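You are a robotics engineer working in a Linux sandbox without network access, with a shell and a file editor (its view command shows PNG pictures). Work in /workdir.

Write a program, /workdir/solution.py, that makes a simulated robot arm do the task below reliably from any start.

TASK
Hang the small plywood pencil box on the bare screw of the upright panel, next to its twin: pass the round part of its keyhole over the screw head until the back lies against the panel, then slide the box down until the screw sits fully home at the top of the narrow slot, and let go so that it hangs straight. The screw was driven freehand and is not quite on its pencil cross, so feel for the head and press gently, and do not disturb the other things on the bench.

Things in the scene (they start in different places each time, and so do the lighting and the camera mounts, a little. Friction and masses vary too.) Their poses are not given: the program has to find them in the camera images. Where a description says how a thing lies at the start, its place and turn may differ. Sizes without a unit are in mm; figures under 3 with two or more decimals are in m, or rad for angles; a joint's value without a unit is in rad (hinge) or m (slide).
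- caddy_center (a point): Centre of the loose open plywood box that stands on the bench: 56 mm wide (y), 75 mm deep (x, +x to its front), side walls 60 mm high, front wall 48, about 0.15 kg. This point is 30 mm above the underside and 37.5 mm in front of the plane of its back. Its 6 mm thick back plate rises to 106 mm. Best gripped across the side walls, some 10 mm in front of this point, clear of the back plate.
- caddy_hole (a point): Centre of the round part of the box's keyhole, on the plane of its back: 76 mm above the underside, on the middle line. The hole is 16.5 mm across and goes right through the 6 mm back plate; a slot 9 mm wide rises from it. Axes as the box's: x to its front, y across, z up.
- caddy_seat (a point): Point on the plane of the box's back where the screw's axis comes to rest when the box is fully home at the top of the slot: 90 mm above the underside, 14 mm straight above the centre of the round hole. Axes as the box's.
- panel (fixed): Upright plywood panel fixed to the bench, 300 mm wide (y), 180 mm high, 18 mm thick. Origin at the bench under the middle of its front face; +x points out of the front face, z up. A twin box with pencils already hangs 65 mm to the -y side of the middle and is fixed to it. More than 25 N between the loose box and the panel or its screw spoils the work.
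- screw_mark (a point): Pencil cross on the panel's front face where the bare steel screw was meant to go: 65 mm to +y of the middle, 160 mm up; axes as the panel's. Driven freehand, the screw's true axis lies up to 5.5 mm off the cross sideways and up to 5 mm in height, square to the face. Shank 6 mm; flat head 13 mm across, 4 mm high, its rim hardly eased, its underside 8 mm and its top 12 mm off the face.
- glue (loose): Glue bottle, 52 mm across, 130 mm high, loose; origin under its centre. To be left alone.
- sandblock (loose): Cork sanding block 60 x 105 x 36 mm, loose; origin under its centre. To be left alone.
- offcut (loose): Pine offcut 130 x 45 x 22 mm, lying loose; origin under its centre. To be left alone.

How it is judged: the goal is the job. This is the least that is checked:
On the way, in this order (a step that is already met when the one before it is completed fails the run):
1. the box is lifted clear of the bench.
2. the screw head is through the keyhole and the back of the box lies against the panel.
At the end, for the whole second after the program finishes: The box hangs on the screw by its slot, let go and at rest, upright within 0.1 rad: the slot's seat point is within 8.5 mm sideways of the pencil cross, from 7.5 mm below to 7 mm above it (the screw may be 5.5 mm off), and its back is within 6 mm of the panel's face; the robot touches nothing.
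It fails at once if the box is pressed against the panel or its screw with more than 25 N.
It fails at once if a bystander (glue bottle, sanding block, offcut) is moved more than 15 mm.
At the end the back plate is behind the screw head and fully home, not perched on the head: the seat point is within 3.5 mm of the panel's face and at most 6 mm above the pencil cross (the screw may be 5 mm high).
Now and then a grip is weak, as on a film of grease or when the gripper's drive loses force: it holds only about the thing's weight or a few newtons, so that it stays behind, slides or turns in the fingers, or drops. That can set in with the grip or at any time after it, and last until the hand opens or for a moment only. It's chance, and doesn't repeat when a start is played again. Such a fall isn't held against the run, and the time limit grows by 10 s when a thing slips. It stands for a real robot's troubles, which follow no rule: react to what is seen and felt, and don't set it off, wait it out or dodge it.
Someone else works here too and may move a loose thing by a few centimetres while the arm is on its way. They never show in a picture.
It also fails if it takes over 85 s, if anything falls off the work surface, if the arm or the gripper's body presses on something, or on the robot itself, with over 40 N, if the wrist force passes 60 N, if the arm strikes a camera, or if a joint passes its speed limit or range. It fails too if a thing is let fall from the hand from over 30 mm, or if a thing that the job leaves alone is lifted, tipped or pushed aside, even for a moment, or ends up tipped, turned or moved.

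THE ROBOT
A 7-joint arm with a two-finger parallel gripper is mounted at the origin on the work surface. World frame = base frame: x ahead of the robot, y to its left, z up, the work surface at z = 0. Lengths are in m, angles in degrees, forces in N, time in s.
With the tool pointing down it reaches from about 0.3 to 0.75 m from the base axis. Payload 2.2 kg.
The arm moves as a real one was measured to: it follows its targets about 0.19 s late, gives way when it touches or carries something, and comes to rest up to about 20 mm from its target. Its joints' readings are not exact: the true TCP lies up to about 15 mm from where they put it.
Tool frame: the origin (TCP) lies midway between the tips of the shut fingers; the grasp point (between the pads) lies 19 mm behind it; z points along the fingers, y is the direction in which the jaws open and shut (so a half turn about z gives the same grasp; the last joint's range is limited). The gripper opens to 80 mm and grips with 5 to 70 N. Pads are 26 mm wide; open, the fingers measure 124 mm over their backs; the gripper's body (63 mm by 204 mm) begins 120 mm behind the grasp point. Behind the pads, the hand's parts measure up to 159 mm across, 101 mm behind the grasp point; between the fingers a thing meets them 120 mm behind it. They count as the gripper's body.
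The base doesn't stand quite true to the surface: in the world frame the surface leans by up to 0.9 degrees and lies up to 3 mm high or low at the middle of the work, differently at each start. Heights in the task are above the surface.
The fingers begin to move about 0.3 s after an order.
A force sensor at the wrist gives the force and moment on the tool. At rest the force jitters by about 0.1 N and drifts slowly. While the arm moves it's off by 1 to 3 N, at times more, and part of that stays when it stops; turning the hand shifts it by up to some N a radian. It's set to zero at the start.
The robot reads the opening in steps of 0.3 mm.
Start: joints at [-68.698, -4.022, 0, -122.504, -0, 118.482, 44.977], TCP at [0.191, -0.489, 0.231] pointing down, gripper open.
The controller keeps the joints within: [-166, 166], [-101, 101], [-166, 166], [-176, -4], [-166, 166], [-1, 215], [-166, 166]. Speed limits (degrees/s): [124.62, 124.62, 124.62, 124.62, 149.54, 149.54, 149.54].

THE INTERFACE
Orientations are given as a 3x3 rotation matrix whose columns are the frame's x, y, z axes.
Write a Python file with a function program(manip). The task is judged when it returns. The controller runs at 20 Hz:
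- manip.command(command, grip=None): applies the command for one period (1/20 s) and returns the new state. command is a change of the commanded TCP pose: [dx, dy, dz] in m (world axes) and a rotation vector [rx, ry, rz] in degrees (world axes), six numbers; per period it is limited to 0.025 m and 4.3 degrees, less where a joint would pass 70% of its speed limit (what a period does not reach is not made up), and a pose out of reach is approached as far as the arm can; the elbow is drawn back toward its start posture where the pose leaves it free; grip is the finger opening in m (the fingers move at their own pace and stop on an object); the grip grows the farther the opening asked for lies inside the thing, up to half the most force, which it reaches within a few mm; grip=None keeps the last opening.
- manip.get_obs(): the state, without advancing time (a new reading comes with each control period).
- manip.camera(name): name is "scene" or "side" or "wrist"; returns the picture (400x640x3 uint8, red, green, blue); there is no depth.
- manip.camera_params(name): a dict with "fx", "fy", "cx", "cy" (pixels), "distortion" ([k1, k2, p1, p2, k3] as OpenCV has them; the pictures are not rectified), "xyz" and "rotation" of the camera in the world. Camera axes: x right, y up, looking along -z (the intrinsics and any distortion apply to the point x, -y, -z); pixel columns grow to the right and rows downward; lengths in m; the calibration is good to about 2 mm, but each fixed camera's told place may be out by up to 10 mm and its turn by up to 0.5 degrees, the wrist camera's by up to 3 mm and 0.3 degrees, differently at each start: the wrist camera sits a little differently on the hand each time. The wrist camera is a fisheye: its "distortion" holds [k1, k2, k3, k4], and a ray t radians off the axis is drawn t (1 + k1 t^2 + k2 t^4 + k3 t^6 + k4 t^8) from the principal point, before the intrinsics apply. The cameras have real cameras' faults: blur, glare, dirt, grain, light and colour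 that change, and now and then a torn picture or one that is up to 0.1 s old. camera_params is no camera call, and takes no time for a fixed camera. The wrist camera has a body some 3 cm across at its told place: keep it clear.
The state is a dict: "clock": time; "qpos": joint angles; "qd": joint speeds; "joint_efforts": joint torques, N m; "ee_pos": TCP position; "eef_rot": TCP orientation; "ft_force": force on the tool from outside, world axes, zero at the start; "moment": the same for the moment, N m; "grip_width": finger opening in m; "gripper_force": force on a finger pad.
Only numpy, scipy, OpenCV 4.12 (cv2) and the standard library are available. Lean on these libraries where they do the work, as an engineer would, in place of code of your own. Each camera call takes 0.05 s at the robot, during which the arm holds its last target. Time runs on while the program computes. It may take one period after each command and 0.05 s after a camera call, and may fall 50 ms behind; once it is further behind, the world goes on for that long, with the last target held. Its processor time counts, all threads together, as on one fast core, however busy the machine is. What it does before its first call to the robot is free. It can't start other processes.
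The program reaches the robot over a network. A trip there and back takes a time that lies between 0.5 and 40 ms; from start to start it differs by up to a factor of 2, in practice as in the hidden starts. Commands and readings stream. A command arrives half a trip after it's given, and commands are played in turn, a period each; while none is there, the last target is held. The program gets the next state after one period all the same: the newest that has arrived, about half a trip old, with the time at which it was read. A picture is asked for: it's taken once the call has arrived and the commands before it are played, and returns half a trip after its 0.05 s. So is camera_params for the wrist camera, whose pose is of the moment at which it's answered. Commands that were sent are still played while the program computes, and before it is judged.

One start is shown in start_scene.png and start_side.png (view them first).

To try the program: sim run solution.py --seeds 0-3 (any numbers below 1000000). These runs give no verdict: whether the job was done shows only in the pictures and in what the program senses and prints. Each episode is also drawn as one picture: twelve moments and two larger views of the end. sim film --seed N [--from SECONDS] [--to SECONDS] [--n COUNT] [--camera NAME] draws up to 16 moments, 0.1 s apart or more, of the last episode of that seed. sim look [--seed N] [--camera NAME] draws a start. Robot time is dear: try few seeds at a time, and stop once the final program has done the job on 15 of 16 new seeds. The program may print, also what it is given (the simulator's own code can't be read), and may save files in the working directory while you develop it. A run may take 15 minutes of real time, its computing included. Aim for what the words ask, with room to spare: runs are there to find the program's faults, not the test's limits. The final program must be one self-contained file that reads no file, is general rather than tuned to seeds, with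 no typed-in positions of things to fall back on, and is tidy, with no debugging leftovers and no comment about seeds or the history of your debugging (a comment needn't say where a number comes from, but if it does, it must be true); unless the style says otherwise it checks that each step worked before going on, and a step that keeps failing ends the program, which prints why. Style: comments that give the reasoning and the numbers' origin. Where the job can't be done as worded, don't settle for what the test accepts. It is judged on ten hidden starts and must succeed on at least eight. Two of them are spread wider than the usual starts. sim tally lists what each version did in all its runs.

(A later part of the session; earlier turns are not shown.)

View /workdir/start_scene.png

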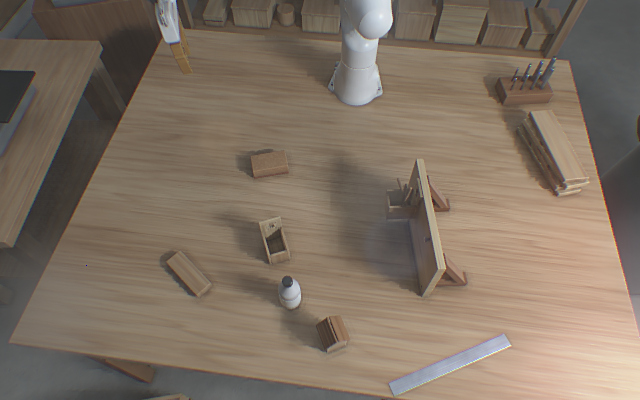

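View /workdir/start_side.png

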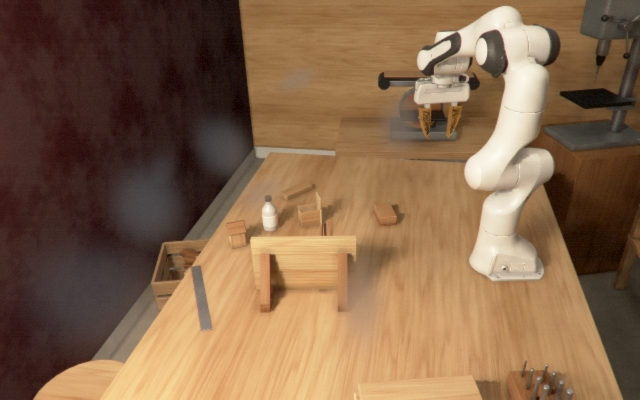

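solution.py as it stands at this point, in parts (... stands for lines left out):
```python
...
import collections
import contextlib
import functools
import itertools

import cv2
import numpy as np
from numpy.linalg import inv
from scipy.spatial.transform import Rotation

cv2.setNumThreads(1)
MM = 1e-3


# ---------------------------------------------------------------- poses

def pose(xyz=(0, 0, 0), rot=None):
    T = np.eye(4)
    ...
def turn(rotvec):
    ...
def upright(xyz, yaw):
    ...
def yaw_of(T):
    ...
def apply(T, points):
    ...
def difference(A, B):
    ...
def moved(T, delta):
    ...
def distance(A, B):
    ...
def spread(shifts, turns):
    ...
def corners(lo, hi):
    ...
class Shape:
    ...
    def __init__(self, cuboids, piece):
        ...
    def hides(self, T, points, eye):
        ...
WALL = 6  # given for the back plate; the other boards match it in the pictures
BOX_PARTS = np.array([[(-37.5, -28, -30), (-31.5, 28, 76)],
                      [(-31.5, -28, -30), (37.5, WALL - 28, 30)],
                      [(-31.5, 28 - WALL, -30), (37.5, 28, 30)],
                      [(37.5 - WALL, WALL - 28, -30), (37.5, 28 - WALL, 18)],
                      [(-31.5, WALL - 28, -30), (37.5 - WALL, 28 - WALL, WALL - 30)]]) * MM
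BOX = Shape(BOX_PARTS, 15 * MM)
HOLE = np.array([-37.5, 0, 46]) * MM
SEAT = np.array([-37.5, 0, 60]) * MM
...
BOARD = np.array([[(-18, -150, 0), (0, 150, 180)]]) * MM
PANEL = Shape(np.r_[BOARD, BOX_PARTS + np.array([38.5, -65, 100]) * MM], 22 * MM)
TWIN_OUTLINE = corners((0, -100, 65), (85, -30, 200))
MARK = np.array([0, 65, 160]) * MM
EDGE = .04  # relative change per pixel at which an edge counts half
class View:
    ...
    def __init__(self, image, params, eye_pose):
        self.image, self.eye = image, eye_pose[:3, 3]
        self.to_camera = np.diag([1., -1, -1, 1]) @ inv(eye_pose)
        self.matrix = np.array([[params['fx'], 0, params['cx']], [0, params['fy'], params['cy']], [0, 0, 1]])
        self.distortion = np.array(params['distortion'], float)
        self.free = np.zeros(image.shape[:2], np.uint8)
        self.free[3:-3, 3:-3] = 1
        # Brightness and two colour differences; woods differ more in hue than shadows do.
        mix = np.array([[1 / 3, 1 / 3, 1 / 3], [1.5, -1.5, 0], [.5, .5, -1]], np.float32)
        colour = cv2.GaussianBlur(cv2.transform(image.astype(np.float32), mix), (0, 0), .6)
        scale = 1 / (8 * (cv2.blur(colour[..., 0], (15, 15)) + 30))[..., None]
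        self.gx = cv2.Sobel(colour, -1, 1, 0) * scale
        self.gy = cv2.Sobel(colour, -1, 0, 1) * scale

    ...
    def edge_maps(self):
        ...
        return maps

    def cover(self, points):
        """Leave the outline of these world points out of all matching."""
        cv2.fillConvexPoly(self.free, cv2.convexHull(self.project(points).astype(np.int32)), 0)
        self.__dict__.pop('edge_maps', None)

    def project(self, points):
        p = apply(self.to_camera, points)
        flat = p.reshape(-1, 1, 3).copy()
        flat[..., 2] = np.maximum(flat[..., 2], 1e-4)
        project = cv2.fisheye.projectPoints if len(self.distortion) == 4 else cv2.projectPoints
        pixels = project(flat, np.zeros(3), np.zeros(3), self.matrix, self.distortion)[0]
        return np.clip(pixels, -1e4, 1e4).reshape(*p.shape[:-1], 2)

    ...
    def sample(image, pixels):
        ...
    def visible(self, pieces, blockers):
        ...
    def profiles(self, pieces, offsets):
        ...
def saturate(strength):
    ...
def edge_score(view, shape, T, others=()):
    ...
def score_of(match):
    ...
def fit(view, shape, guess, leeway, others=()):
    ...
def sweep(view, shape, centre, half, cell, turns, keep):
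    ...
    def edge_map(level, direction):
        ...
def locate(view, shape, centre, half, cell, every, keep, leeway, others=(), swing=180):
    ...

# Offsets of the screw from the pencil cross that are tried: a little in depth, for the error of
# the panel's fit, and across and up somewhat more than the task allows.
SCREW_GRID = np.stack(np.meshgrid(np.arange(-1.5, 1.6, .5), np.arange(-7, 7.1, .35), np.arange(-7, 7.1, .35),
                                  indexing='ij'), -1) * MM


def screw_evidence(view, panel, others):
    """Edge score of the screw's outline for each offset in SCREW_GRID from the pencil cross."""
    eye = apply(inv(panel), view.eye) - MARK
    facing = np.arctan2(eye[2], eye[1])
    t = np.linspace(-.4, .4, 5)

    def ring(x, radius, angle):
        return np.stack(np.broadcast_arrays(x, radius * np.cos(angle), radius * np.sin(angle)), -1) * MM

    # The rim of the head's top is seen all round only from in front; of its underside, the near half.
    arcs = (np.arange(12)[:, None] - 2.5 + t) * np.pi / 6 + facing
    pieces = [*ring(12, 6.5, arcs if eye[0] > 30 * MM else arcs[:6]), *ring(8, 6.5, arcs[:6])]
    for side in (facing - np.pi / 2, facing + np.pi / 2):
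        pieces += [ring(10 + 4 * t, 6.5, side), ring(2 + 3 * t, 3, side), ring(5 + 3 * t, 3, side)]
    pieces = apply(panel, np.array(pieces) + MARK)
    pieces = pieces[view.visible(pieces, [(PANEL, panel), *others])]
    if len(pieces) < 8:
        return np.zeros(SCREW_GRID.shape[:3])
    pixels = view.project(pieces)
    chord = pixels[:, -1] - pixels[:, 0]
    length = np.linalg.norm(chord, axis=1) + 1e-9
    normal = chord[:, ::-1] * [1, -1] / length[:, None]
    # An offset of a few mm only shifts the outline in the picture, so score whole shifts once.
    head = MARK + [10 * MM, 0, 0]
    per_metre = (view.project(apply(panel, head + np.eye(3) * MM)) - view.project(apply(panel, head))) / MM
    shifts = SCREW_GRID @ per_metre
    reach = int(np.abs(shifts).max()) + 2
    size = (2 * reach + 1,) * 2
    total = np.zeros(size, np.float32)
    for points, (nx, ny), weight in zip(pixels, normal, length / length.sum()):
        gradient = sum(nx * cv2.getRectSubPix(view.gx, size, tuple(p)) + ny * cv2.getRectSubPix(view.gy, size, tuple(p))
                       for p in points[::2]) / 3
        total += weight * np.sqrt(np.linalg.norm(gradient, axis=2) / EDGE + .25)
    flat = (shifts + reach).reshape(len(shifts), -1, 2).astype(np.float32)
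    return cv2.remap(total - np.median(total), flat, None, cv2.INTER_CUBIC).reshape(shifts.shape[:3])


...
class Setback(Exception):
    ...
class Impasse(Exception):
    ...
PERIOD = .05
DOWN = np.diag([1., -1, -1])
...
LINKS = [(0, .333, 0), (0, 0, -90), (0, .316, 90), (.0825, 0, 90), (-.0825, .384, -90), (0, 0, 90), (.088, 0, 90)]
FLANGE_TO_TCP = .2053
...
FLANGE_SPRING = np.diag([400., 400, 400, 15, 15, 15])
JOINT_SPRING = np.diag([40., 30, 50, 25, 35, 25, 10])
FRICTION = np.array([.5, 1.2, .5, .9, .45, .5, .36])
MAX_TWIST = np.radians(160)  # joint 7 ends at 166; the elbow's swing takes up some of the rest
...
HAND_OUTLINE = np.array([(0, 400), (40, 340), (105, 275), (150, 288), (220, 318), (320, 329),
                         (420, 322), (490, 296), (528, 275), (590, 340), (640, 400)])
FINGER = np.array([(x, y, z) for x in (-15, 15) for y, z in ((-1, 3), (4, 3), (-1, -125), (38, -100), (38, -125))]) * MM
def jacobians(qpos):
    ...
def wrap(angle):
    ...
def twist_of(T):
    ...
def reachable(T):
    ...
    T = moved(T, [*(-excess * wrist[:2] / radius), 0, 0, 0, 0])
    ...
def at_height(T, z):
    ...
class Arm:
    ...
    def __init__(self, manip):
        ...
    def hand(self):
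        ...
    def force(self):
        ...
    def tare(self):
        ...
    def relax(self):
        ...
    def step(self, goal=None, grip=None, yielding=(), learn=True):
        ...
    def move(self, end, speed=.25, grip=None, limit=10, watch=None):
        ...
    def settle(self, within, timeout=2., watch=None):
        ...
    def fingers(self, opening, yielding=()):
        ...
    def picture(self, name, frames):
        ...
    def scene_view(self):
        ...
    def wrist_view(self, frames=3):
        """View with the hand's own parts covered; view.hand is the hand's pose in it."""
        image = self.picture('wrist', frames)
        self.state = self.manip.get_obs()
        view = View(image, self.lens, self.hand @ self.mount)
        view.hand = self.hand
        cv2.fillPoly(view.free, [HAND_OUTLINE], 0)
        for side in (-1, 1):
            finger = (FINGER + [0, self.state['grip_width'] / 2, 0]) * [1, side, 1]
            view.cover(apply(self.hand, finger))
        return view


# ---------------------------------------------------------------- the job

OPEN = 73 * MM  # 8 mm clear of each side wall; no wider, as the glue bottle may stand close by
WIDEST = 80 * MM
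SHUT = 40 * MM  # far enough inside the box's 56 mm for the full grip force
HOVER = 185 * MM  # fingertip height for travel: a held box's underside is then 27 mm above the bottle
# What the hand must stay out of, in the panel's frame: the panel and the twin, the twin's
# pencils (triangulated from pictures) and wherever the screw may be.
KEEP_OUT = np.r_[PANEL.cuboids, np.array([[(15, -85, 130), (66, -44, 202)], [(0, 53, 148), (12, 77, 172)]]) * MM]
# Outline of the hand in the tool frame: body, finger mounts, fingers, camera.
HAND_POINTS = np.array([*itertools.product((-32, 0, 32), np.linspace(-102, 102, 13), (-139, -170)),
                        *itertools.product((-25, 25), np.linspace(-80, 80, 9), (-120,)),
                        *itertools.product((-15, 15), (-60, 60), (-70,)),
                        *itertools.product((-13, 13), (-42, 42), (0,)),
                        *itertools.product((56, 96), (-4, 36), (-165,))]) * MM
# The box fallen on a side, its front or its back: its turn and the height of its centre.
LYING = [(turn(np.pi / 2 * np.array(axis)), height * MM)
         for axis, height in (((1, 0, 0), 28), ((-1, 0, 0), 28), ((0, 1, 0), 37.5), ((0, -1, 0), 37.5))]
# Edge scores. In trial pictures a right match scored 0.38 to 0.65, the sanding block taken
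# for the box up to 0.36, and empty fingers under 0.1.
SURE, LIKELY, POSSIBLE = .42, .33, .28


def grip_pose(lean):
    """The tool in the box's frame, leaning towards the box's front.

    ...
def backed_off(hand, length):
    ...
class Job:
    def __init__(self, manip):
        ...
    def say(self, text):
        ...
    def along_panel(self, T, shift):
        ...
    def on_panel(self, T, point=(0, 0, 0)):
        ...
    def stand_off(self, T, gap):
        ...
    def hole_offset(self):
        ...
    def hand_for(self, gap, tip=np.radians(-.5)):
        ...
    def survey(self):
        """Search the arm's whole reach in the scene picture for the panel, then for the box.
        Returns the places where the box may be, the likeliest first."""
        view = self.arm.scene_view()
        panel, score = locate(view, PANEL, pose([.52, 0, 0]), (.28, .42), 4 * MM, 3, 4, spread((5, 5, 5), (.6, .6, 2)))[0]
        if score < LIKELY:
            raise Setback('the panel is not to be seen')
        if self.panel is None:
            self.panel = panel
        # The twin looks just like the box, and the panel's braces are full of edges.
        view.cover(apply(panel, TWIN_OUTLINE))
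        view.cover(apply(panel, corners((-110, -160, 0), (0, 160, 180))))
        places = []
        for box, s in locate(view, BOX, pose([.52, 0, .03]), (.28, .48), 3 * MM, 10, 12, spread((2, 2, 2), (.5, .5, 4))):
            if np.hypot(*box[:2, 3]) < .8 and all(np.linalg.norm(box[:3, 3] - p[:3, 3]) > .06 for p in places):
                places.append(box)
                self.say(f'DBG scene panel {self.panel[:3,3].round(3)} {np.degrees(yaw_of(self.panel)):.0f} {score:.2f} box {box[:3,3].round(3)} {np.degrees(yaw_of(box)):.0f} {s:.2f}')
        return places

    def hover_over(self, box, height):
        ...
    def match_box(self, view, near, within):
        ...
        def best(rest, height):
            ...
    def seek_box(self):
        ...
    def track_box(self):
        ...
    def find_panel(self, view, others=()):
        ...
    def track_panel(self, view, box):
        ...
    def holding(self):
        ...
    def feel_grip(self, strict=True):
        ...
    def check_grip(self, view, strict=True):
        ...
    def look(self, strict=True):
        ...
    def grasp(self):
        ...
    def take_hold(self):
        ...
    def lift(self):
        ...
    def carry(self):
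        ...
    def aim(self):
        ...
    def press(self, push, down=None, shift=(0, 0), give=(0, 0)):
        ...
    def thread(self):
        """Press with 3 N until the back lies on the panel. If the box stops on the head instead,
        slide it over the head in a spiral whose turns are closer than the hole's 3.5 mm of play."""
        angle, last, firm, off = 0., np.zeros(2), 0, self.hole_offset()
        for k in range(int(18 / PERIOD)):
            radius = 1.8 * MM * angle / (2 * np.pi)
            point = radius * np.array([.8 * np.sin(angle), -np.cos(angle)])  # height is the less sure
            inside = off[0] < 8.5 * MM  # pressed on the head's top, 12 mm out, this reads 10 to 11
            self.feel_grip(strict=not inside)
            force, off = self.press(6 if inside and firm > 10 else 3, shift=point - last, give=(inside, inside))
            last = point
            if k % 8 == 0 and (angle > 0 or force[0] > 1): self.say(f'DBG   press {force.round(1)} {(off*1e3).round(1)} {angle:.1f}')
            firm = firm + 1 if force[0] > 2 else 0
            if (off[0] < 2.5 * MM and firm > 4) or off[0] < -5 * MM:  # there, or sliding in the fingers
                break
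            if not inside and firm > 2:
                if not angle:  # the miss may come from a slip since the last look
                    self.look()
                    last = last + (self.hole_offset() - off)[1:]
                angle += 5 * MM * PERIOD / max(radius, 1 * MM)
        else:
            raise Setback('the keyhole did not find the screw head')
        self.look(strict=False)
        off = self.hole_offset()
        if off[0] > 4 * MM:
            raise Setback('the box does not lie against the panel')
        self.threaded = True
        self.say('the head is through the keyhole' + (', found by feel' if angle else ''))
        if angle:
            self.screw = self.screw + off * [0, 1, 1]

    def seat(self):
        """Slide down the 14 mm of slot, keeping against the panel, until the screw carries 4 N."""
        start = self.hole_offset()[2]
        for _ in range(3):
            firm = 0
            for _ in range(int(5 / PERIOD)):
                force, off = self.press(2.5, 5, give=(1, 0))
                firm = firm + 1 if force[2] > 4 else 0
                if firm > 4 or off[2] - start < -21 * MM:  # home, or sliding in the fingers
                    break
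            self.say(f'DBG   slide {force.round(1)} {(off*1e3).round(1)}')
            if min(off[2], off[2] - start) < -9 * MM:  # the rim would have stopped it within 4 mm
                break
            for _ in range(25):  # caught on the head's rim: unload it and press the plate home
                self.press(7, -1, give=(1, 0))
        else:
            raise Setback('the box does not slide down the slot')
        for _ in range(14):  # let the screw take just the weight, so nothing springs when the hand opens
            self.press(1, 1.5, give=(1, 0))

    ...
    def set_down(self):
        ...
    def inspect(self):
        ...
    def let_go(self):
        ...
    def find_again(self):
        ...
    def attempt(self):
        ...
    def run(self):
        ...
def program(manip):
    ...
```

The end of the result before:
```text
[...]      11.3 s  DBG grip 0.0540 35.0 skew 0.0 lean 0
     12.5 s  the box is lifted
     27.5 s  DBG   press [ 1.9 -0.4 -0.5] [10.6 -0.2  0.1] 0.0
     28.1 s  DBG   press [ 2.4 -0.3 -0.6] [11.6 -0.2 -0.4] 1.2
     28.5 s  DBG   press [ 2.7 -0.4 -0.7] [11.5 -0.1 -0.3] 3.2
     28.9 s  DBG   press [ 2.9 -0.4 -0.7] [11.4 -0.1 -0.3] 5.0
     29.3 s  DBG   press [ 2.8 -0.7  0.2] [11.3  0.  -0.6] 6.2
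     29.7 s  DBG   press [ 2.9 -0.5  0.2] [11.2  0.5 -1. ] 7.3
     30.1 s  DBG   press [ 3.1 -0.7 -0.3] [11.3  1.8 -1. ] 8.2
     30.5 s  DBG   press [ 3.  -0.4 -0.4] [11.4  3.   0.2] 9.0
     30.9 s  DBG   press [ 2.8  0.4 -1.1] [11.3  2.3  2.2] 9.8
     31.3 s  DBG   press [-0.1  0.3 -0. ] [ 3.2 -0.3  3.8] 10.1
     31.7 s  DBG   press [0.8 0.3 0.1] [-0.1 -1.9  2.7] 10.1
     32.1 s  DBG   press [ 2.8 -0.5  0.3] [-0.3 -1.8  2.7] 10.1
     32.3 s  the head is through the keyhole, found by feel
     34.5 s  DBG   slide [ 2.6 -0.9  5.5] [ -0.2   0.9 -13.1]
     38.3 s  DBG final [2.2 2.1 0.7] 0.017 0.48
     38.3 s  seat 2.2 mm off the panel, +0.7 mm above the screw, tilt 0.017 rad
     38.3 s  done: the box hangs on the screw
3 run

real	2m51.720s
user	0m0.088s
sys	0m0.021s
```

```bash
cd /workdir; python3 - <<'E'
import pickle,glob,numpy as np
np.set_printoptions(precision=1,suppress=True,linewidth=200)
v,f,log=pickle.load(open('data/run_2185100.pkl','rb'))
for o in log:
    if 14.5<o['clock']<15.9 or 24.85<o['clock']<26: print(round(o['clock'],2),o['ee_pos']*1e3,o['ft_force'],round(o['grip_width'],4),round(o['gripper_force'],1))
for fn in sorted(glob.glob('data/run_*')):
    v,f,log=pickle.load(open(fn,'rb')); g=np.array([o['gripper_force'] for o in log]); t=[o['clock'] for o in log]
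    ch=[(round(t[i],1),round(g[i],1)) for i in range(1,len(g)-2) if abs(g[i]-g[i-1])>1 and g[i+1]>.5 and g[i]>.5 and g[i-1]>.5]
    print(fn[9:-4],[(float(a),float(b)) for a,b in ch][:10])
E
```

```text
14.54 [ 539.  -232.9   40.6] [-0.5 -0.3  0.1] 0.0675 0.0
14.59 [ 539.  -232.9   40.6] [-0.4 -0.2  0.1] 0.063 0.0
14.64 [ 538.9 -232.9   40.6] [-0.5 -0.3 -0.2] 0.0582 0.0
14.69 [ 538.9 -232.9   40.6] [-0.7 -0.   1.3] 0.054 35.0
14.74 [ 538.9 -232.9   40.5] [-0.8 -0.1  1.9] 0.054 35.0
14.79 [ 538.9 -232.9   40.5] [-0.8 -0.   1.9] 0.054 35.0
14.84 [ 538.9 -232.9   40.5] [-0.8 -0.1  1.8] 0.054 35.0
14.95 [ 538.9 -232.9   40.5] [-0.8 -0.2  2. ] 0.054 35.0
15.0 [ 538.9 -232.9   40.5] [-0.9 -0.   2.2] 0.054 35.0
15.05 [ 538.9 -232.9   40.5] [-0.8 -0.2  2.2] 0.054 35.0
15.1 [ 539.  -232.9   40.6] [-0.5  0.  -0.1] 0.054 35.0
15.15 [ 539.  -232.9   40.7] [-0.4 -0.1 -1.3] 0.054 35.0
15.2 [ 539.1 -233.    41. ] [-0.1 -0.  -1.6] 0.054 35.0
15.25 [ 539.  -233.2   41.6] [-0.4 -0.2 -1.5] 0.0552 11.3
15.3 [ 539.  -233.4   43.1] [-0.7 -0.4 -1.2] 0.0554 8.8
15.35 [ 539.1 -233.6   45.2] [-0.8 -0.3 -0.7] 0.0554 8.5
15.4 [ 539.4 -233.8   47.8] [-0.   0.2 -1.5] 0.0538 35.0
15.45 [ 539.8 -233.9   50. ] [-0.7 -0.2 -1.3] 0.0538 35.0
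15.5 [ 540.  -234.1   51.6] [-0.5 -0.5 -1. ] 0.0538 35.0
15.55 [ 540.1 -234.1   52.5] [-0.5 -0.3 -1.2] 0.0538 35.0
15.6 [ 540.1 -234.    52.7] [-0.2 -0.2 -1.2] 0.0538 35.0
15.65 [ 539.6 -233.7   52.2] [-0.5  0.  -0.9] 0.0538 35.0
15.7 [ 538.9 -233.4   51.3] [-0.5  0.3 -1.1] 0.0538 35.0
15.75 [ 538.2 -233.    50. ] [-0.3 -0.4 -1.2] 0.0538 35.0
15.8 [ 537.7 -232.7   48.5] [-0.4 -0.5 -1.1] 0.0538 35.0
15.85 [ 537.4 -232.6   46.9] [-0.3 -0.5 -1.4] 0.0538 35.0
24.88 [ 540.1 -232.3   42.1] [-0.3 -0.4 -0.1] 0.063 0.0
24.93 [ 540.1 -232.3   42.1] [-1.2  0.1 -0.1] 0.0582 0.3
24.98 [ 540.1 -232.3   42.1] [-0.4 -0.5  0.3] 0.0538 35.2
25.03 [ 540.1 -232.3   42.1] [-0.5 -0.3  0.3] 0.0538 35.0
25.08 [ 540.1 -232.3   42.1] [-0.3 -0.4  0.3] 0.0538 35.0
25.13 [ 540.1 -232.3   42.1] [-0.3 -0.3  0.3] 0.0538 35.0
25.25 [ 540.1 -232.3   42.1] [-0.4 -0.3  0.2] 0.0557 4.0
25.3 [ 540.1 -232.3   42.1] [-0.4 -0.4  0.3] 0.0557 3.7
25.35 [ 540.1 -232.3   42.1] [-0.4 -0.3  0.2] 0.0557 3.6
25.4 [ 540.1 -232.3   42.1] [-0.4 -0.2  0.4] 0.0557 3.6
25.45 [ 540.1 -232.3   42. ] [-0.4 -0.2  0.6] 0.0557 3.6
25.5 [ 540.1 -232.3   41.8] [-0.5 -0.3  0.7] 0.0557 3.6
25.55 [ 540.1 -232.3   41.4] [-0.3 -0.3  0.5] 0.0557 3.6
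25.6 [ 540.1 -232.3   40.7] [-0.5 -0.4  0.4] 0.0557 3.6
25.65 [ 540.1 -232.3   39.9] [-0.5 -0.2  0.2] 0.0557 3.6
25.7 [ 540.1 -232.3   38.9] [-0.7 -0.   0.7] 0.0557 3.6
25.75 [ 540.1 -232.3   37.8] [-0.5  0.   0.4] 0.0557 3.6
25.8 [ 540.1 -232.3   36.8] [-0.2  0.1  0.5] 0.0557 3.6
25.85 [ 540.1 -232.3   35.9] [-0.2 -0.3  0.3] 0.0557 3.6
25.9 [ 540.  -232.3   35.1] [-0.5 -0.2  0.4] 0.0557 3.6
25.95 [ 540.  -232.3   34.6] [-0.5 -0.2  0.3] 0.0557 3.6
2112030 [(12.2, 17.2), (12.2, 32.0), (23.3, 35.1)]
2123560 [(35.8, 34.9)]
2136143 [(8.8, 35.0)]
2146811 []
2157325 []
2165523 [(8.9, 35.1), (40.8, 31.9), (40.9, 30.6), (57.3, 35.1)]
2171008 [(8.4, 34.8)]
2177432 []
2178595 [(21.1, 12.0)]
2180441 [(30.0, 35.0)]
2181881 []
2182490 []
2183530 []
2185100 [(15.2, 11.3), (15.3, 8.8), (15.4, 35.0), (25.2, 4.0), (35.5, 35.2)]
2185317 [(9.0, 35.0)]
2186167 []
2197833 [(37.2, 35.1)]
2201213 []
2201802 [(9.9, 12.9), (46.6, 35.1)]
2205003 [(29.1, 1.5)]
2211080 [(10.6, 12.0), (13.2, 1.6)]
2213687 [(10.3, 35.1)]
2218342 []
2228301 [(14.1, 12.0), (18.1, 4.0), (26.8, 10.9), (26.9, 8.3), (27.4, 35.0)]
```

```bash
cd /workdir; cp solution.py dev/solution_dbg.py; python3 - <<'E'
s=open('solution.py').read()
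s=''.join(l for l in s.splitlines(True) if 'DBG' not in l)
def rep(a,b):
    global s
    assert s.count(a)==1,(a,s.count(a)); s=s.replace(a,b)
rep('''# Edge scores. In trial pictures a right match scored 0.38 to 0.65, the sanding block taken
# for the box up to 0.36, and empty fingers under 0.1.''','''# Edge scores. In trial pictures right matches mostly scored 0.45 to 0.65 and never under 0.33;
# the sanding block, taken for the box, scored up to 0.36.''')
rep("for box, s in locate(","for box, _ in locate(")
rep("for k in range(int(18 / PERIOD))","for _ in range(int(18 / PERIOD))")
rep("        self.image, self.eye = image, eye_pose[:3, 3]","        self.eye = eye_pose[:3, 3]")
rep("    def project(self, points):\n",'    def project(self, points):\n        """World points to pixels; the lens with four distortion terms is the fisheye."""\n')
rep("def screw_evidence","def screw_evidence")
rep("cv2.setNumThreads(1)","cv2.setNumThreads(1)  # all threads' time counts, so more of them gain nothing")
rep("""    def seat(self):
        \"\"\"Slide down the 14 mm of slot, keeping against the panel, until the screw carries 4 N.\"\"\"""","""    def seat(self):
        \"\"\"Slide down the 14 mm of slot, keeping against the panel, until it is stopped with 4 N.\"\"\"""")
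open('solution.py','w').write(s)
E
cat solution.py; awk 'length>125' solution.py
```

```text
"""Hang the pencil box on the screw by its keyhole.

Everything is wood on wood, so things are found by their shape: edge models built from the task's
sizes are matched to the pictures. The scene camera gives rough places and the wrist camera exact
ones. At the panel it sees the held box and the screw in one picture, which brings the hole within
about a millimetre of the head whatever the arm's own errors; the rest is done by feel with a few
newtons. Each step is checked. After a setback the hand lets go where the box is borne, looks for
it again and starts over.
"""
import collections
import contextlib
import functools
import itertools

import cv2
import numpy as np
from numpy.linalg import inv
from scipy.spatial.transform import Rotation

cv2.setNumThreads(1)  # all threads' time counts, so more of them gain nothing
MM = 1e-3


# ---------------------------------------------------------------- poses

def pose(xyz=(0, 0, 0), rot=None):
    T = np.eye(4)
    T[:3, 3] = xyz
    if rot is not None:
        T[:3, :3] = rot
    return T


def turn(rotvec):
    return Rotation.from_rotvec(rotvec).as_matrix()


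def upright(xyz, yaw):
    return pose(xyz, turn([0, 0, yaw]))


def yaw_of(T):
    return np.arctan2(T[1, 0], T[0, 0])


def apply(T, points):
    return np.asarray(points) @ T[:3, :3].T + T[:3, 3]


def difference(A, B):
    """Shift and rotation vector, in world axes, that take pose B to pose A."""
    return np.r_[A[:3, 3] - B[:3, 3], Rotation.from_matrix(A[:3, :3] @ B[:3, :3].T).as_rotvec()]


def moved(T, delta):
    return pose(T[:3, 3] + delta[:3], turn(delta[3:]) @ T[:3, :3])


def distance(A, B):
    """How far two poses are apart, a turn counted by the way it makes at 100 mm."""
    return np.linalg.norm(difference(A, B) * np.repeat([1, .1], 3))


def spread(shifts, turns):
    """How far a pose may be out along (mm) and about (degrees) its own axes, in m and rad."""
    return np.r_[np.array(shifts) * MM, np.radians(turns)]


def corners(lo, hi):
    return np.array(list(itertools.product(*zip(lo, hi)))) * MM


# ---------------------------------------------------------------- shapes

class Shape:
    """A thing made of cuboids. Its edges are cut into short pieces of five points each."""

    def __init__(self, cuboids, piece):
        self.cuboids = np.array(cuboids, float)
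        pieces = {}
        for lo, hi in self.cuboids:
            for axis in range(3):
                across = [k for k in range(3) if k != axis]
                count = max(1, round((hi[axis] - lo[axis]) / piece))
                along = lo[axis] + (hi[axis] - lo[axis]) * (np.arange(5 * count) + .5) / (5 * count)
                for corner in itertools.product(*[(lo[k], hi[k]) for k in across]):
                    points = np.empty((5 * count, 3))
                    points[:, axis], points[:, across] = along, corner
                    for p in points.reshape(count, 5, 3):
                        pieces[(axis, *np.round(p[2] / (2 * MM)))] = p
        self.pieces = np.array(list(pieces.values()))

    def hides(self, T, points, eye):
        """Which world points this shape, at pose T, hides from the eye (slab test)."""
        back = inv(T)
        start = apply(back, points)[..., None, :]
        ray = apply(back, eye) - start + 1e-12
        a = (self.cuboids[:, 0] + .2 * MM - start) / ray
        b = (self.cuboids[:, 1] - .2 * MM - start) / ray
        enter, leave = np.minimum(a, b).max(-1), np.maximum(a, b).min(-1)
        return ((enter < leave) & (leave > 0)).any(-1)


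# The box about its centre, to the task's sizes: back plate, side walls, front wall, floor.
WALL = 6  # given for the back plate; the other boards match it in the pictures
BOX_PARTS = np.array([[(-37.5, -28, -30), (-31.5, 28, 76)],
                      [(-31.5, -28, -30), (37.5, WALL - 28, 30)],
                      [(-31.5, 28 - WALL, -30), (37.5, 28, 30)],
                      [(37.5 - WALL, WALL - 28, -30), (37.5, 28 - WALL, 18)],
                      [(-31.5, WALL - 28, -30), (37.5 - WALL, 28 - WALL, WALL - 30)]]) * MM
BOX = Shape(BOX_PARTS, 15 * MM)
HOLE = np.array([-37.5, 0, 46]) * MM
SEAT = np.array([-37.5, 0, 60]) * MM
# The panel with the twin, which in the pictures hangs 1 mm off the face with its seat at the cross's height.
BOARD = np.array([[(-18, -150, 0), (0, 150, 180)]]) * MM
PANEL = Shape(np.r_[BOARD, BOX_PARTS + np.array([38.5, -65, 100]) * MM], 22 * MM)
TWIN_OUTLINE = corners((0, -100, 65), (85, -30, 200))
MARK = np.array([0, 65, 160]) * MM


# ---------------------------------------------------------------- pictures

EDGE = .04  # relative change per pixel at which an edge counts half


class View:
    """A picture with its camera, reduced to colour gradients relative to the local brightness."""

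    def __init__(self, image, params, eye_pose):
        self.eye = eye_pose[:3, 3]
        self.to_camera = np.diag([1., -1, -1, 1]) @ inv(eye_pose)
        self.matrix = np.array([[params['fx'], 0, params['cx']], [0, params['fy'], params['cy']], [0, 0, 1]])
        self.distortion = np.array(params['distortion'], float)
        self.free = np.zeros(image.shape[:2], np.uint8)
        self.free[3:-3, 3:-3] = 1
        # Brightness and two colour differences; woods differ more in hue than shadows do.
        mix = np.array([[1 / 3, 1 / 3, 1 / 3], [1.5, -1.5, 0], [.5, .5, -1]], np.float32)
        colour = cv2.GaussianBlur(cv2.transform(image.astype(np.float32), mix), (0, 0), .6)
        scale = 1 / (8 * (cv2.blur(colour[..., 0], (15, 15)) + 30))[..., None]
        self.gx = cv2.Sobel(colour, -1, 1, 0) * scale
        self.gy = cv2.Sobel(colour, -1, 0, 1) * scale

    @functools.cached_property
    def edge_maps(self):
        """Edge strength above its surroundings, one map for each of eight edge directions."""
        xx, xy, yy = (cv2.GaussianBlur(np.einsum('ijk,ijk->ij', a, b), (0, 0), .8)
                      for a, b in ((self.gx, self.gx), (self.gx, self.gy), (self.gy, self.gy)))
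        maps = []
        for angle in np.arange(8) * np.pi / 8:
            c, s = np.float32([np.cos(2 * angle), np.sin(2 * angle)])
            m = np.maximum(c * (yy - xx) - 2 * s * xy, 0) / (xx + yy + EDGE ** 2)
            maps.append((m - .6 * cv2.blur(m, (15, 15))) * self.free)
        return maps

    def cover(self, points):
        """Leave the outline of these world points out of all matching."""
        cv2.fillConvexPoly(self.free, cv2.convexHull(self.project(points).astype(np.int32)), 0)
        self.__dict__.pop('edge_maps', None)

    def project(self, points):
        """World points to pixels; the lens with four distortion terms is the fisheye."""
        p = apply(self.to_camera, points)
        flat = p.reshape(-1, 1, 3).copy()
        flat[..., 2] = np.maximum(flat[..., 2], 1e-4)
        project = cv2.fisheye.projectPoints if len(self.distortion) == 4 else cv2.projectPoints
        pixels = project(flat, np.zeros(3), np.zeros(3), self.matrix, self.distortion)[0]
        return np.clip(pixels, -1e4, 1e4).reshape(*p.shape[:-1], 2)

    @staticmethod
    def sample(image, pixels):
        flat = pixels.reshape(len(pixels), -1, 2).astype(np.float32)
        return cv2.remap(image, flat, None, cv2.INTER_LINEAR).reshape(*pixels.shape[:-1], *image.shape[2:])

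    def visible(self, pieces, blockers):
        """The edge pieces (world points) that lie in the open picture and that no blocker hides."""
        ends = pieces[:, ::2]
        seen = np.ones(len(pieces), bool)
        for shape, T in blockers:
            seen &= ~shape.hides(T, ends, self.eye).any(1)
        return seen & (self.sample(self.free, self.project(ends)) > 0).all(1)

    def profiles(self, pieces, offsets):
        """Edge strength beside each piece, at the given pixel offsets along its normal.
        The gradient is averaged along the piece before its size is taken, which cancels grain."""
        pixels = self.project(pieces)
        chord = pixels[:, -1] - pixels[:, 0]
        length = np.linalg.norm(chord, axis=1) + 1e-9
        normal = chord[:, ::-1] * [1, -1] / length[:, None]
        at = pixels[:, :, None] + offsets[:, None] * normal[:, None, None]
        gradient = (self.sample(self.gx, at).mean(1) * normal[:, :1, None]
                    + self.sample(self.gy, at).mean(1) * normal[:, 1:, None])
        return np.linalg.norm(gradient, axis=2), normal, length


def saturate(strength):
    """0 to 1, so that many faint edges count for more than one bright one."""
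    return strength ** 2 / (strength ** 2 + EDGE ** 2)


def edge_score(view, shape, T, others=()):
    """How much stronger the picture's edges are on the shape's outline than just beside it."""
    pieces = apply(T, shape.pieces)
    pieces = pieces[view.visible(pieces, [(shape, T), *others])]
    if len(pieces) < 8:
        return 0.
    strength, _, length = view.profiles(pieces, np.arange(-6., 7))
    s = saturate(strength)
    weight = np.minimum(length, 10)
    # A mostly hidden shape can match a stray edge or two; under 200 pixels of outline count for less.
    return weight @ (s[:, 6] - .5 * s.mean(1)) / max(weight.sum(), 200)


def score_of(match):
    return match[1]


def fit(view, shape, guess, leeway, others=()):
    """Pose that lays the shape's edges on the picture's, and its edge score. leeway: how far the
    guess may be out (see spread). others: (shape, pose) pairs that may hide part of it."""
    T, random = guess, np.random.default_rng(0)
    units = np.kron(np.eye(2), guess[:3, :3]) * leeway
    for reach in (16, 5, 2.5, 1.5):  # pixels
        pieces = apply(T, shape.pieces)
        pieces = pieces[view.visible(pieces, [(shape, T), *others])]
        if len(pieces) < 8:
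            return T, 0.
        offsets = np.arange(-reach, reach + .01, .5 if reach > 3 else .25)
        strength, normal, length = view.profiles(pieces, offsets)
        weight = np.minimum(length, 10) / 10
        # Pixels that each piece moves along its normal for each pose coordinate, in units of leeway.
        middle = pieces[:, 2]
        shifts = np.concatenate([np.broadcast_to(np.eye(3)[:, None], (3, *middle.shape)),
                                 np.cross(np.eye(3)[:, None], middle - T[:3, 3])])
        motion = view.project(middle + 1e-5 * shifts) - view.project(middle)
        J = (motion * normal).sum(2).T * 1e5 @ units
        away = np.linalg.solve(units, difference(T, guess))
        if reach > 3:
            # Far from the answer the nearest edge is often the wrong one: sample whole poses.
            s = saturate(strength)
            s = np.pad(s - s.mean(1, keepdims=True), ((0, 0), (1, 1))) * weight[:, None]
            cover = inv(np.eye(6) + J.T @ J / (len(J) * (.4 * reach) ** 2))
            tries = random.multivariate_normal(np.zeros(6), cover, 1500)
            tries[0] = 0
            for shrink in (.3, .2, .12, .07, .04):
                index = np.clip(np.rint((tries @ J.T + reach) * 2) + 1, 0, s.shape[1] - 1).astype(int)
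                gain = s[np.arange(len(s)), index].sum(1) - .4 * ((tries + away) ** 2).sum(1)
                best = tries[np.argsort(-gain)[:25]]
                tries = np.r_[best, best.repeat(20, 0) + shrink * random.multivariate_normal(np.zeros(6), cover, 500)]
            step = best[0]
        else:
            # Near it, robust least squares on each piece's nearest edge, held lightly to the guess.
            peak = np.argmax(strength * np.exp(-.5 * (offsets / reach) ** 2), 1)
            for _ in range(3):
                rows = np.arange(len(peak))
                near = np.clip(peak[:, None] + [-1, 0, 1], 0, len(offsets) - 1)
                peak = near[rows, strength[rows[:, None], near].argmax(1)]
            found = offsets[peak]
            weight = weight * saturate(strength[rows, peak]) * (np.abs(found) < reach)
            step = np.zeros(6)
            for _ in range(5):
                w = weight / (1 + ((found - J @ step) / (.35 * reach)) ** 2) / .8 ** 2
                step = np.linalg.solve(J.T * w @ J + np.eye(6), J.T * w @ found - away)
        T = moved(T, units @ step)
    return T, edge_score(view, shape, T, others)


def sweep(view, shape, centre, half, cell, turns, keep):
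    """Likeliest places and turns of a shape on the bench, within half (x, y) of the pose centre.
    The picture is rectified to each height at which the shape has edges; there, moving the
    shape only shifts its edges, so the score of all places is a sum of shifted edge maps."""
    middles = apply(centre, shape.pieces[:, 2]) - [*centre[:2, 3], 0]
    margin = int(np.hypot(*middles[:, :2].T).max() / cell) + 2
    nx, ny = (np.asarray(half) / cell).astype(int)
    xs = centre[0, 3] + cell * np.arange(-nx - margin, nx + margin + 1)
    ys = centre[1, 3] + cell * np.arange(-ny - margin, ny + margin + 1)
    lookups, rectified = {}, {}

    def edge_map(level, direction):
        if level not in lookups:
            grid = np.stack(np.meshgrid(np.linspace(xs[0], xs[-1], 40), np.linspace(ys[0], ys[-1], 40), level * MM, indexing='ij'), -1)
            at = np.stack(np.meshgrid(np.linspace(0, 39, len(ys)), np.linspace(0, 39, len(xs))), -1)
            lookups[level] = view.sample(view.project(grid[:, :, 0]).astype(np.float32), at)
        if (level, direction) not in rectified:
            rectified[level, direction] = view.sample(view.edge_maps[direction], lookups[level])
        return rectified[level, direction]

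    found = []
    for yaw in turns:
        T = moved(centre, [0, 0, 0, 0, 0, yaw])
        pieces = apply(T, shape.pieces)
        pieces = pieces[~shape.hides(T, pieces[:, 2], view.eye)]
        chords = view.project(pieces[:, -1]) - view.project(pieces[:, 0])
        directions = np.rint(np.arctan2(chords[:, 1], chords[:, 0]) * 8 / np.pi).astype(int) % 8
        cells = np.rint((pieces[:, 2, :2] - centre[:2, 3]) / cell).astype(int) + margin
        weights = np.minimum(np.linalg.norm(chords, axis=1), 10)
        total = np.zeros((2 * nx + 1, 2 * ny + 1), np.float32)
        for (i, j), z, direction, w in zip(cells, pieces[:, 2, 2], directions, weights / weights.sum()):
            cv2.scaleAdd(edge_map(3 * round(z / (3 * MM)), direction)[i:i + 2 * nx + 1, j:j + 2 * ny + 1], w, total, total)
        for _ in range(3):
            _, score, _, (j, i) = cv2.minMaxLoc(total)
            found.append((score, moved(T, [(i - nx) * cell, (j - ny) * cell, 0, 0, 0, 0])))
            cv2.circle(total, (j, i), 8, -1, -1)
    picked = []
    for _, T in sorted(found, key=lambda f: -f[0]):
        gaps = [difference(T, other) for other in picked]
        if not any(np.linalg.norm(g[:3]) < 8 * MM and abs(g[5]) < .25 for g in gaps):
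            picked.append(T)
            if len(picked) == keep:
                break
    return picked


def locate(view, shape, centre, half, cell, every, keep, leeway, others=(), swing=180):
    """Sweep, turning the shape in steps of every degrees up to swing either way, then fit the
    keep best candidates. Returns (pose, score) pairs, the best first."""
< truncated lines 316-724 >
...e(self.held, self.first_held) > (6 if strict else 14) * MM:
            raise Setback('the box has slipped in the fingers')

    def look(self, strict=True):
        """Panel and held box from one picture, so that the arm's and the camera's errors cancel."""
        view = self.arm.wrist_view()
        self.track_panel(view, view.hand @ self.held)
        self.check_grip(view, strict)
        return view

    # ------------------------------------------------------------ picking up

    def grasp(self):
        """Hand pose on the box, leaning no more than it must to keep 12 mm from the panel and the twin."""
        options = []
        for lean in np.radians([0, 15, 30, 45]):
            hand = reachable(self.box @ grip_pose(lean))
            points = self.on_panel(hand, HAND_POINTS)[:, None]
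            room = np.maximum(KEEP_OUT[:, 0] - points, points - KEEP_OUT[:, 1]).max(2).min()
            options.append((min(room, 12 * MM), lean, hand))
        room, self.lean, hand = max(options, key=lambda option: option[0])
        if room < 0:
            raise Impasse('there is no room for the hand between the box and the panel')
        return hand

    def take_hold(self):
        arm = self.arm
        for _ in range(4):
            grasp = self.grasp()
            above = reachable(backed_off(grasp, .095))  # fingertips 17 mm over the back plate
            if distance(at_height(above, arm.goal[2, 3]), arm.goal) > .04:
                high = max(arm.goal[2, 3], above[2, 3], self.bench + HOVER)
                arm.move(reachable(at_height(arm.goal, high)))
                arm.move(reachable(at_height(above, high)))
            arm.move(above, .15, OPEN)
            arm.settle(3 * MM, 1)
            self.track_box()
            if distance(self.grasp(), grasp) < 10 * MM:
                break
        else:
            raise Setback('the box does not stay where it was seen')
        # Go down in two stages with a look after each: the arm drifts some 3 mm over the way.
        for short, speed in ((.045, .12), (0, .08)):
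            grasp = self.grasp()
            skew = difference(grasp, self.box @ grip_pose(self.lean))[5]
            arm.move(backed_off(grasp, short), speed, OPEN if abs(skew) < np.radians(5) else WIDEST, limit=6)
            arm.settle(2 * MM, .8)
            self.track_box()
        if distance(self.grasp(), grasp) > 10 * MM:
            raise Setback('the box has moved')
        if not self.hanging:
            self.bench = self.box[2, 3] - .03
        width = arm.fingers(SHUT)
        self.held, self.first_held = inv(grip_pose(self.lean)), None
        self.threaded = self.at_panel = self.hanging
        self.fallen = False
        if width > 55.5 * MM and abs(skew) > np.radians(3) and not self.hanging:
            # A square grip reads 54.3 mm. For some turns of the box joint 7 runs out short of
            # square: then the box is turned on the bench to where it can be gripped properly.
            arm.move(moved(arm.goal, [0, 0, 0, 0, 0, skew + np.sign(skew) * np.radians(12)]))
            raise Setback('the box stood at a turn that the wrist cannot reach')
        self.check_grip(arm.wrist_view(1), strict=not self.hanging)

    def lift(self):
        """Only 25 mm at first: a grip that is weak from the start shows here, where a fall is harmless."""
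        arm = self.arm
        arm.move(moved(arm.goal, [0, 0, .025, 0, 0, 0]), .08, watch=self.feel_grip)
        arm.settle(5 * MM, .4, self.feel_grip)
        self.check_grip(arm.wrist_view())
        self.say('the box is lifted')

    # ------------------------------------------------------------ hanging

    def carry(self):
        """Over the bystanders to the front of the panel."""
        arm, high = self.arm, self.bench + HOVER
        clear = self.stand_off(arm.goal, .11)  # from the panel's foot, straight up leads into the screw
        if distance(clear, arm.goal) > 5 * MM:
            arm.move(clear, .1, watch=self.feel_grip)
        arm.move(reachable(at_height(arm.goal, high)), .2, watch=self.feel_grip)
        arm.move(reachable(at_height(self.hand_for(.115), high)), .22, watch=self.feel_grip)
        arm.settle(5 * MM, 1, self.feel_grip)
        view = arm.wrist_view()
        self.find_panel(view, [(BOX, view.hand @ self.held)])
        self.at_panel = True
        self.check_grip(view)
        arm.move(at_height(self.hand_for(.045), high), .15, watch=self.feel_grip)

    def aim(self):
        """Find the screw and line the hole up with it, 6 mm short of the head. A slanting view
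        gives the screw's height; one from above tells that apart from an error in depth."""
        arm = self.arm
        evidence = -.05 * (SCREW_GRID[..., 0] / MM) ** 2
        for gap, tip in ((.058, max(0, np.radians(30) - self.lean)), (.045, 0)):
            arm.move(self.hand_for(gap, tip), .12, watch=self.feel_grip)
            arm.settle(3 * MM, 1.2, self.feel_grip)
            view = self.look()
            evidence = evidence + screw_evidence(view, self.panel, [(BOX, view.hand @ self.held)])
            self.screw = MARK + SCREW_GRID[np.unravel_index(evidence.argmax(), evidence.shape)] * [0, 1, 1]
        arm.move(self.hand_for(.021), .12, watch=self.feel_grip)
        arm.settle(1 * MM, 1.2, self.feel_grip)
        self.look()
        arm.move(self.hand_for(.018), .05)
        arm.settle(.4 * MM, 1.5, self.feel_grip)
        arm.tare()

    def press(self, push, down=None, shift=(0, 0), give=(0, 0)):
        """One period of pressing the box towards the panel, and downwards, with these forces (N).
        shift moves it across and up the panel; give lets it yield those ways. Speeds are in mm/s."""
        arm, axes = self.arm, self.panel[:3, :3].T
        self.feel_grip(strict=False)  # once on the screw, going on is the best answer to a weak grip
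        force = axes @ arm.force
        if np.linalg.norm(force) > 14:  # well short of the 25 N that spoil the work
            arm.relax()
            raise Setback('the box is jammed')
        speed = np.array([-np.clip(6 * (push - force[0]), -25, 10), *np.clip(1.5 * force[1:] * give, -3, 3)])
        if self.hole_offset()[0] < -5 * MM:  # the box is sliding in the fingers: keep them off the panel
            speed[0] = max(speed[0], 0)
        if down is not None:
            speed[2] = -np.clip(6 * (down - force[2]), -20, 12)
        arm.step(self.along_panel(arm.goal, speed * MM * PERIOD + [0, *shift]),
                 yielding=axes[:1] if down is None else axes[::2])
        return force, self.hole_offset()

    def thread(self):
        """Press with 3 N until the back lies on the panel. If the box stops on the head instead,
        slide it over the head in a spiral whose turns are closer than the hole's 3.5 mm of play."""
        angle, last, firm, off = 0., np.zeros(2), 0, self.hole_offset()
        for _ in range(int(18 / PERIOD)):
            radius = 1.8 * MM * angle / (2 * np.pi)
            point = radius * np.array([.8 * np.sin(angle), -np.cos(angle)])  # height is the less sure
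            inside = off[0] < 8.5 * MM  # pressed on the head's top, 12 mm out, this reads 10 to 11
            self.feel_grip(strict=not inside)
            force, off = self.press(6 if inside and firm > 10 else 3, shift=point - last, give=(inside, inside))
            last = point
            firm = firm + 1 if force[0] > 2 else 0
            if (off[0] < 2.5 * MM and firm > 4) or off[0] < -5 * MM:  # there, or sliding in the fingers
                break
            if not inside and firm > 2:
                if not angle:  # the miss may come from a slip since the last look
                    self.look()
                    last = last + (self.hole_offset() - off)[1:]
                angle += 5 * MM * PERIOD / max(radius, 1 * MM)
        else:
            raise Setback('the keyhole did not find the screw head')
        self.look(strict=False)
        off = self.hole_offset()
        if off[0] > 4 * MM:
            raise Setback('the box does not lie against the panel')
        self.threaded = True
        self.say('the head is through the keyhole' + (', found by feel' if angle else ''))
        if angle:
            self.screw = self.screw + off * [0, 1, 1]

    def seat(self):
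        """Slide down the 14 mm of slot, keeping against the panel, until it is stopped with 4 N."""
        start = self.hole_offset()[2]
        for _ in range(3):
            firm = 0
            for _ in range(int(5 / PERIOD)):
                force, off = self.press(2.5, 5, give=(1, 0))
                firm = firm + 1 if force[2] > 4 else 0
                if firm > 4 or off[2] - start < -21 * MM:  # home, or sliding in the fingers
                    break
            if min(off[2], off[2] - start) < -9 * MM:  # the rim would have stopped it within 4 mm
                break
            for _ in range(25):  # caught on the head's rim: unload it and press the plate home
                self.press(7, -1, give=(1, 0))
        else:
            raise Setback('the box does not slide down the slot')
        for _ in range(14):  # let the screw take just the weight, so nothing springs when the hand opens
            self.press(1, 1.5, give=(1, 0))

    # ------------------------------------------------------------ letting go

    def set_down(self):
        """Stand the held box on the bench: in the free space before the screw, or else where it stood."""
        arm, watch = self.arm, functools.partial(self.feel_grip, strict=False)
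        held = self.held if self.first_held is None else self.first_held
        hand = self.box @ inv(held)
        if self.at_panel:
            hand = self.panel @ pose([.08, MARK[1] + .025, .03]) @ inv(held)
            if self.on_panel(arm.hand)[0] < .07:
                arm.relax()
                arm.move(self.stand_off(arm.goal, .075), .06, watch=watch)
        elif arm.goal[2, 3] - hand[2, 3] < .04:
            hand = at_height(arm.goal, hand[2, 3])
        if arm.goal[2, 3] - hand[2, 3] > .04:
            if distance(at_height(hand, arm.goal[2, 3]), arm.goal) > .015:
                arm.move(at_height(hand, arm.goal[2, 3]), .2, watch=watch)
            arm.move(moved(hand, [0, 0, .035, 0, 0, 0]), .2, watch=watch)
        # A slipped box hangs lower than thought, so the last stretch is slow and ends on contact.
        with contextlib.suppress(Setback):
            arm.move(moved(hand, [0, 0, -.006, 0, 0, 0]), .03, limit=6)
        for _ in range(8):
            arm.step(learn=False)

    def inspect(self):
        """Step back from the screw and see whether the box hangs on it. True if it is fully home."""
        arm = self.arm
        home = pose(self.screw + [1.5 * MM, 0, 0] - SEAT)
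        perched = moved(home, [.012, 0, .010, 0, .1, 0])
        guesses = home, perched, inv(self.panel) @ self.box
        arm.move(self.along_panel(arm.goal, [.02, 0, .05]), .08)
        arm.move(self.panel @ pose(MARK + [.11, 0, 0], grip_pose(0)[:3, :3]), .1)
        arm.settle(4 * MM, .6)
        view = arm.wrist_view()
        self.track_panel(view, self.panel @ home)
        box, score = max((fit(view, BOX, self.panel @ guess, spread((2, 2, 3), (1.2, 2, 1.5)), [(PANEL, self.panel)])
                          for guess in guesses), key=score_of)
        off = self.on_panel(box, SEAT) - self.screw
        tilt = np.linalg.norm(difference(inv(self.panel) @ box, home)[3:5])
        self.hanging = score > LIKELY and np.linalg.norm(off) < .025
        if not self.hanging:
            self.say('the box is not on the screw')
            return False
        self.box = box
        self.say(f'seat {off[0] / MM:.1f} mm off the panel, {off[2] / MM:+.1f} mm above the screw, tilt {tilt:.3f} rad')
        # Under the head the plate has 2 mm of play; perched on the head, it stands about 9 mm off.
        return off[0] < 4.5 * MM and abs(off[2]) < 6 * MM and tilt < .08

    def let_go(self):
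        """Free the hand where the box is borne, which also ends a weak grip, and see where the box
        is now. True if it hangs fully home."""
        arm, borne = self.arm, self.held is None
        if self.holding() and not self.threaded:
            try:
                self.set_down()
                borne = True
            except Setback as why:
                self.say(str(why))
        if self.held is not None:
            self.box = arm.hand @ self.held
        at_screw = self.box is not None and np.linalg.norm(self.on_panel(self.box, HOLE) - self.screw) < .04
        if self.holding() and not (borne or at_screw):
            raise Impasse('the box cannot be set down')
        if self.box is None:
            return False
        arm.fingers(WIDEST if at_screw else OPEN, self.panel[:3, :3].T[::2])
        self.held, self.threaded, self.hanging = None, False, at_screw
        arm.relax()
        if at_screw and self.inspect():
            return True
        if not self.hanging:
            self.fallen |= at_screw or not borne
            self.find_again()
        return False

    def find_again(self):
        """Look for the box on the bench around where it left the hand."""
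        arm, last, self.box = self.arm, self.box, None
        arm.move(reachable(at_height(arm.goal, self.bench + HOVER + .03)), .15)  # above the pencils too
        self.hover_over(last, HOVER + .03)
        view = arm.wrist_view()
        if self.on_panel(last)[0] < .2:
            self.find_panel(view)
        box, score = self.match_box(view, last, .16 if self.fallen else .08)
        if score > (SURE if self.fallen else LIKELY):
            self.box = box

    # ------------------------------------------------------------ the whole

    def attempt(self):
        if self.box is None:
            self.seek_box()
        self.take_hold()
        if self.hanging:  # on the screw but not home: back to where the hole is centred
            self.arm.move(self.hand_for(max(self.hole_offset()[0], 1.5 * MM)), .02)
        else:
            self.lift()
            self.carry()
            self.aim()
        self.thread()
        self.seat()

    def run(self):
        for _ in range(5):
            for step in (self.attempt, self.let_go):
                try:
                    if step():
                        return
                except Setback as why:
                    self.say(str(why))
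        raise Impasse('five attempts have failed')


def program(manip):
    job = Job(manip)
    try:
        job.run()
        job.say('done: the box hangs on the screw')
    except Impasse as why:
        job.say(f'stopped: {why}')
            grid = np.stack(np.meshgrid(np.linspace(xs[0], xs[-1], 40), np.linspace(ys[0], ys[-1], 40), level * MM, indexing='ij'), -1)
        duration = .3 + max(np.linalg.norm(shift) / speed, abs(twist) / 1., abs(swing - twist) / .95, np.linalg.norm(tilt) / .6)
        panel, score = locate(view, PANEL, centre, (.045, .045), 2 * MM, 1.5, 3, spread((3, 3, 6), (1, 1, 1)), others, swing=3)[0]
```

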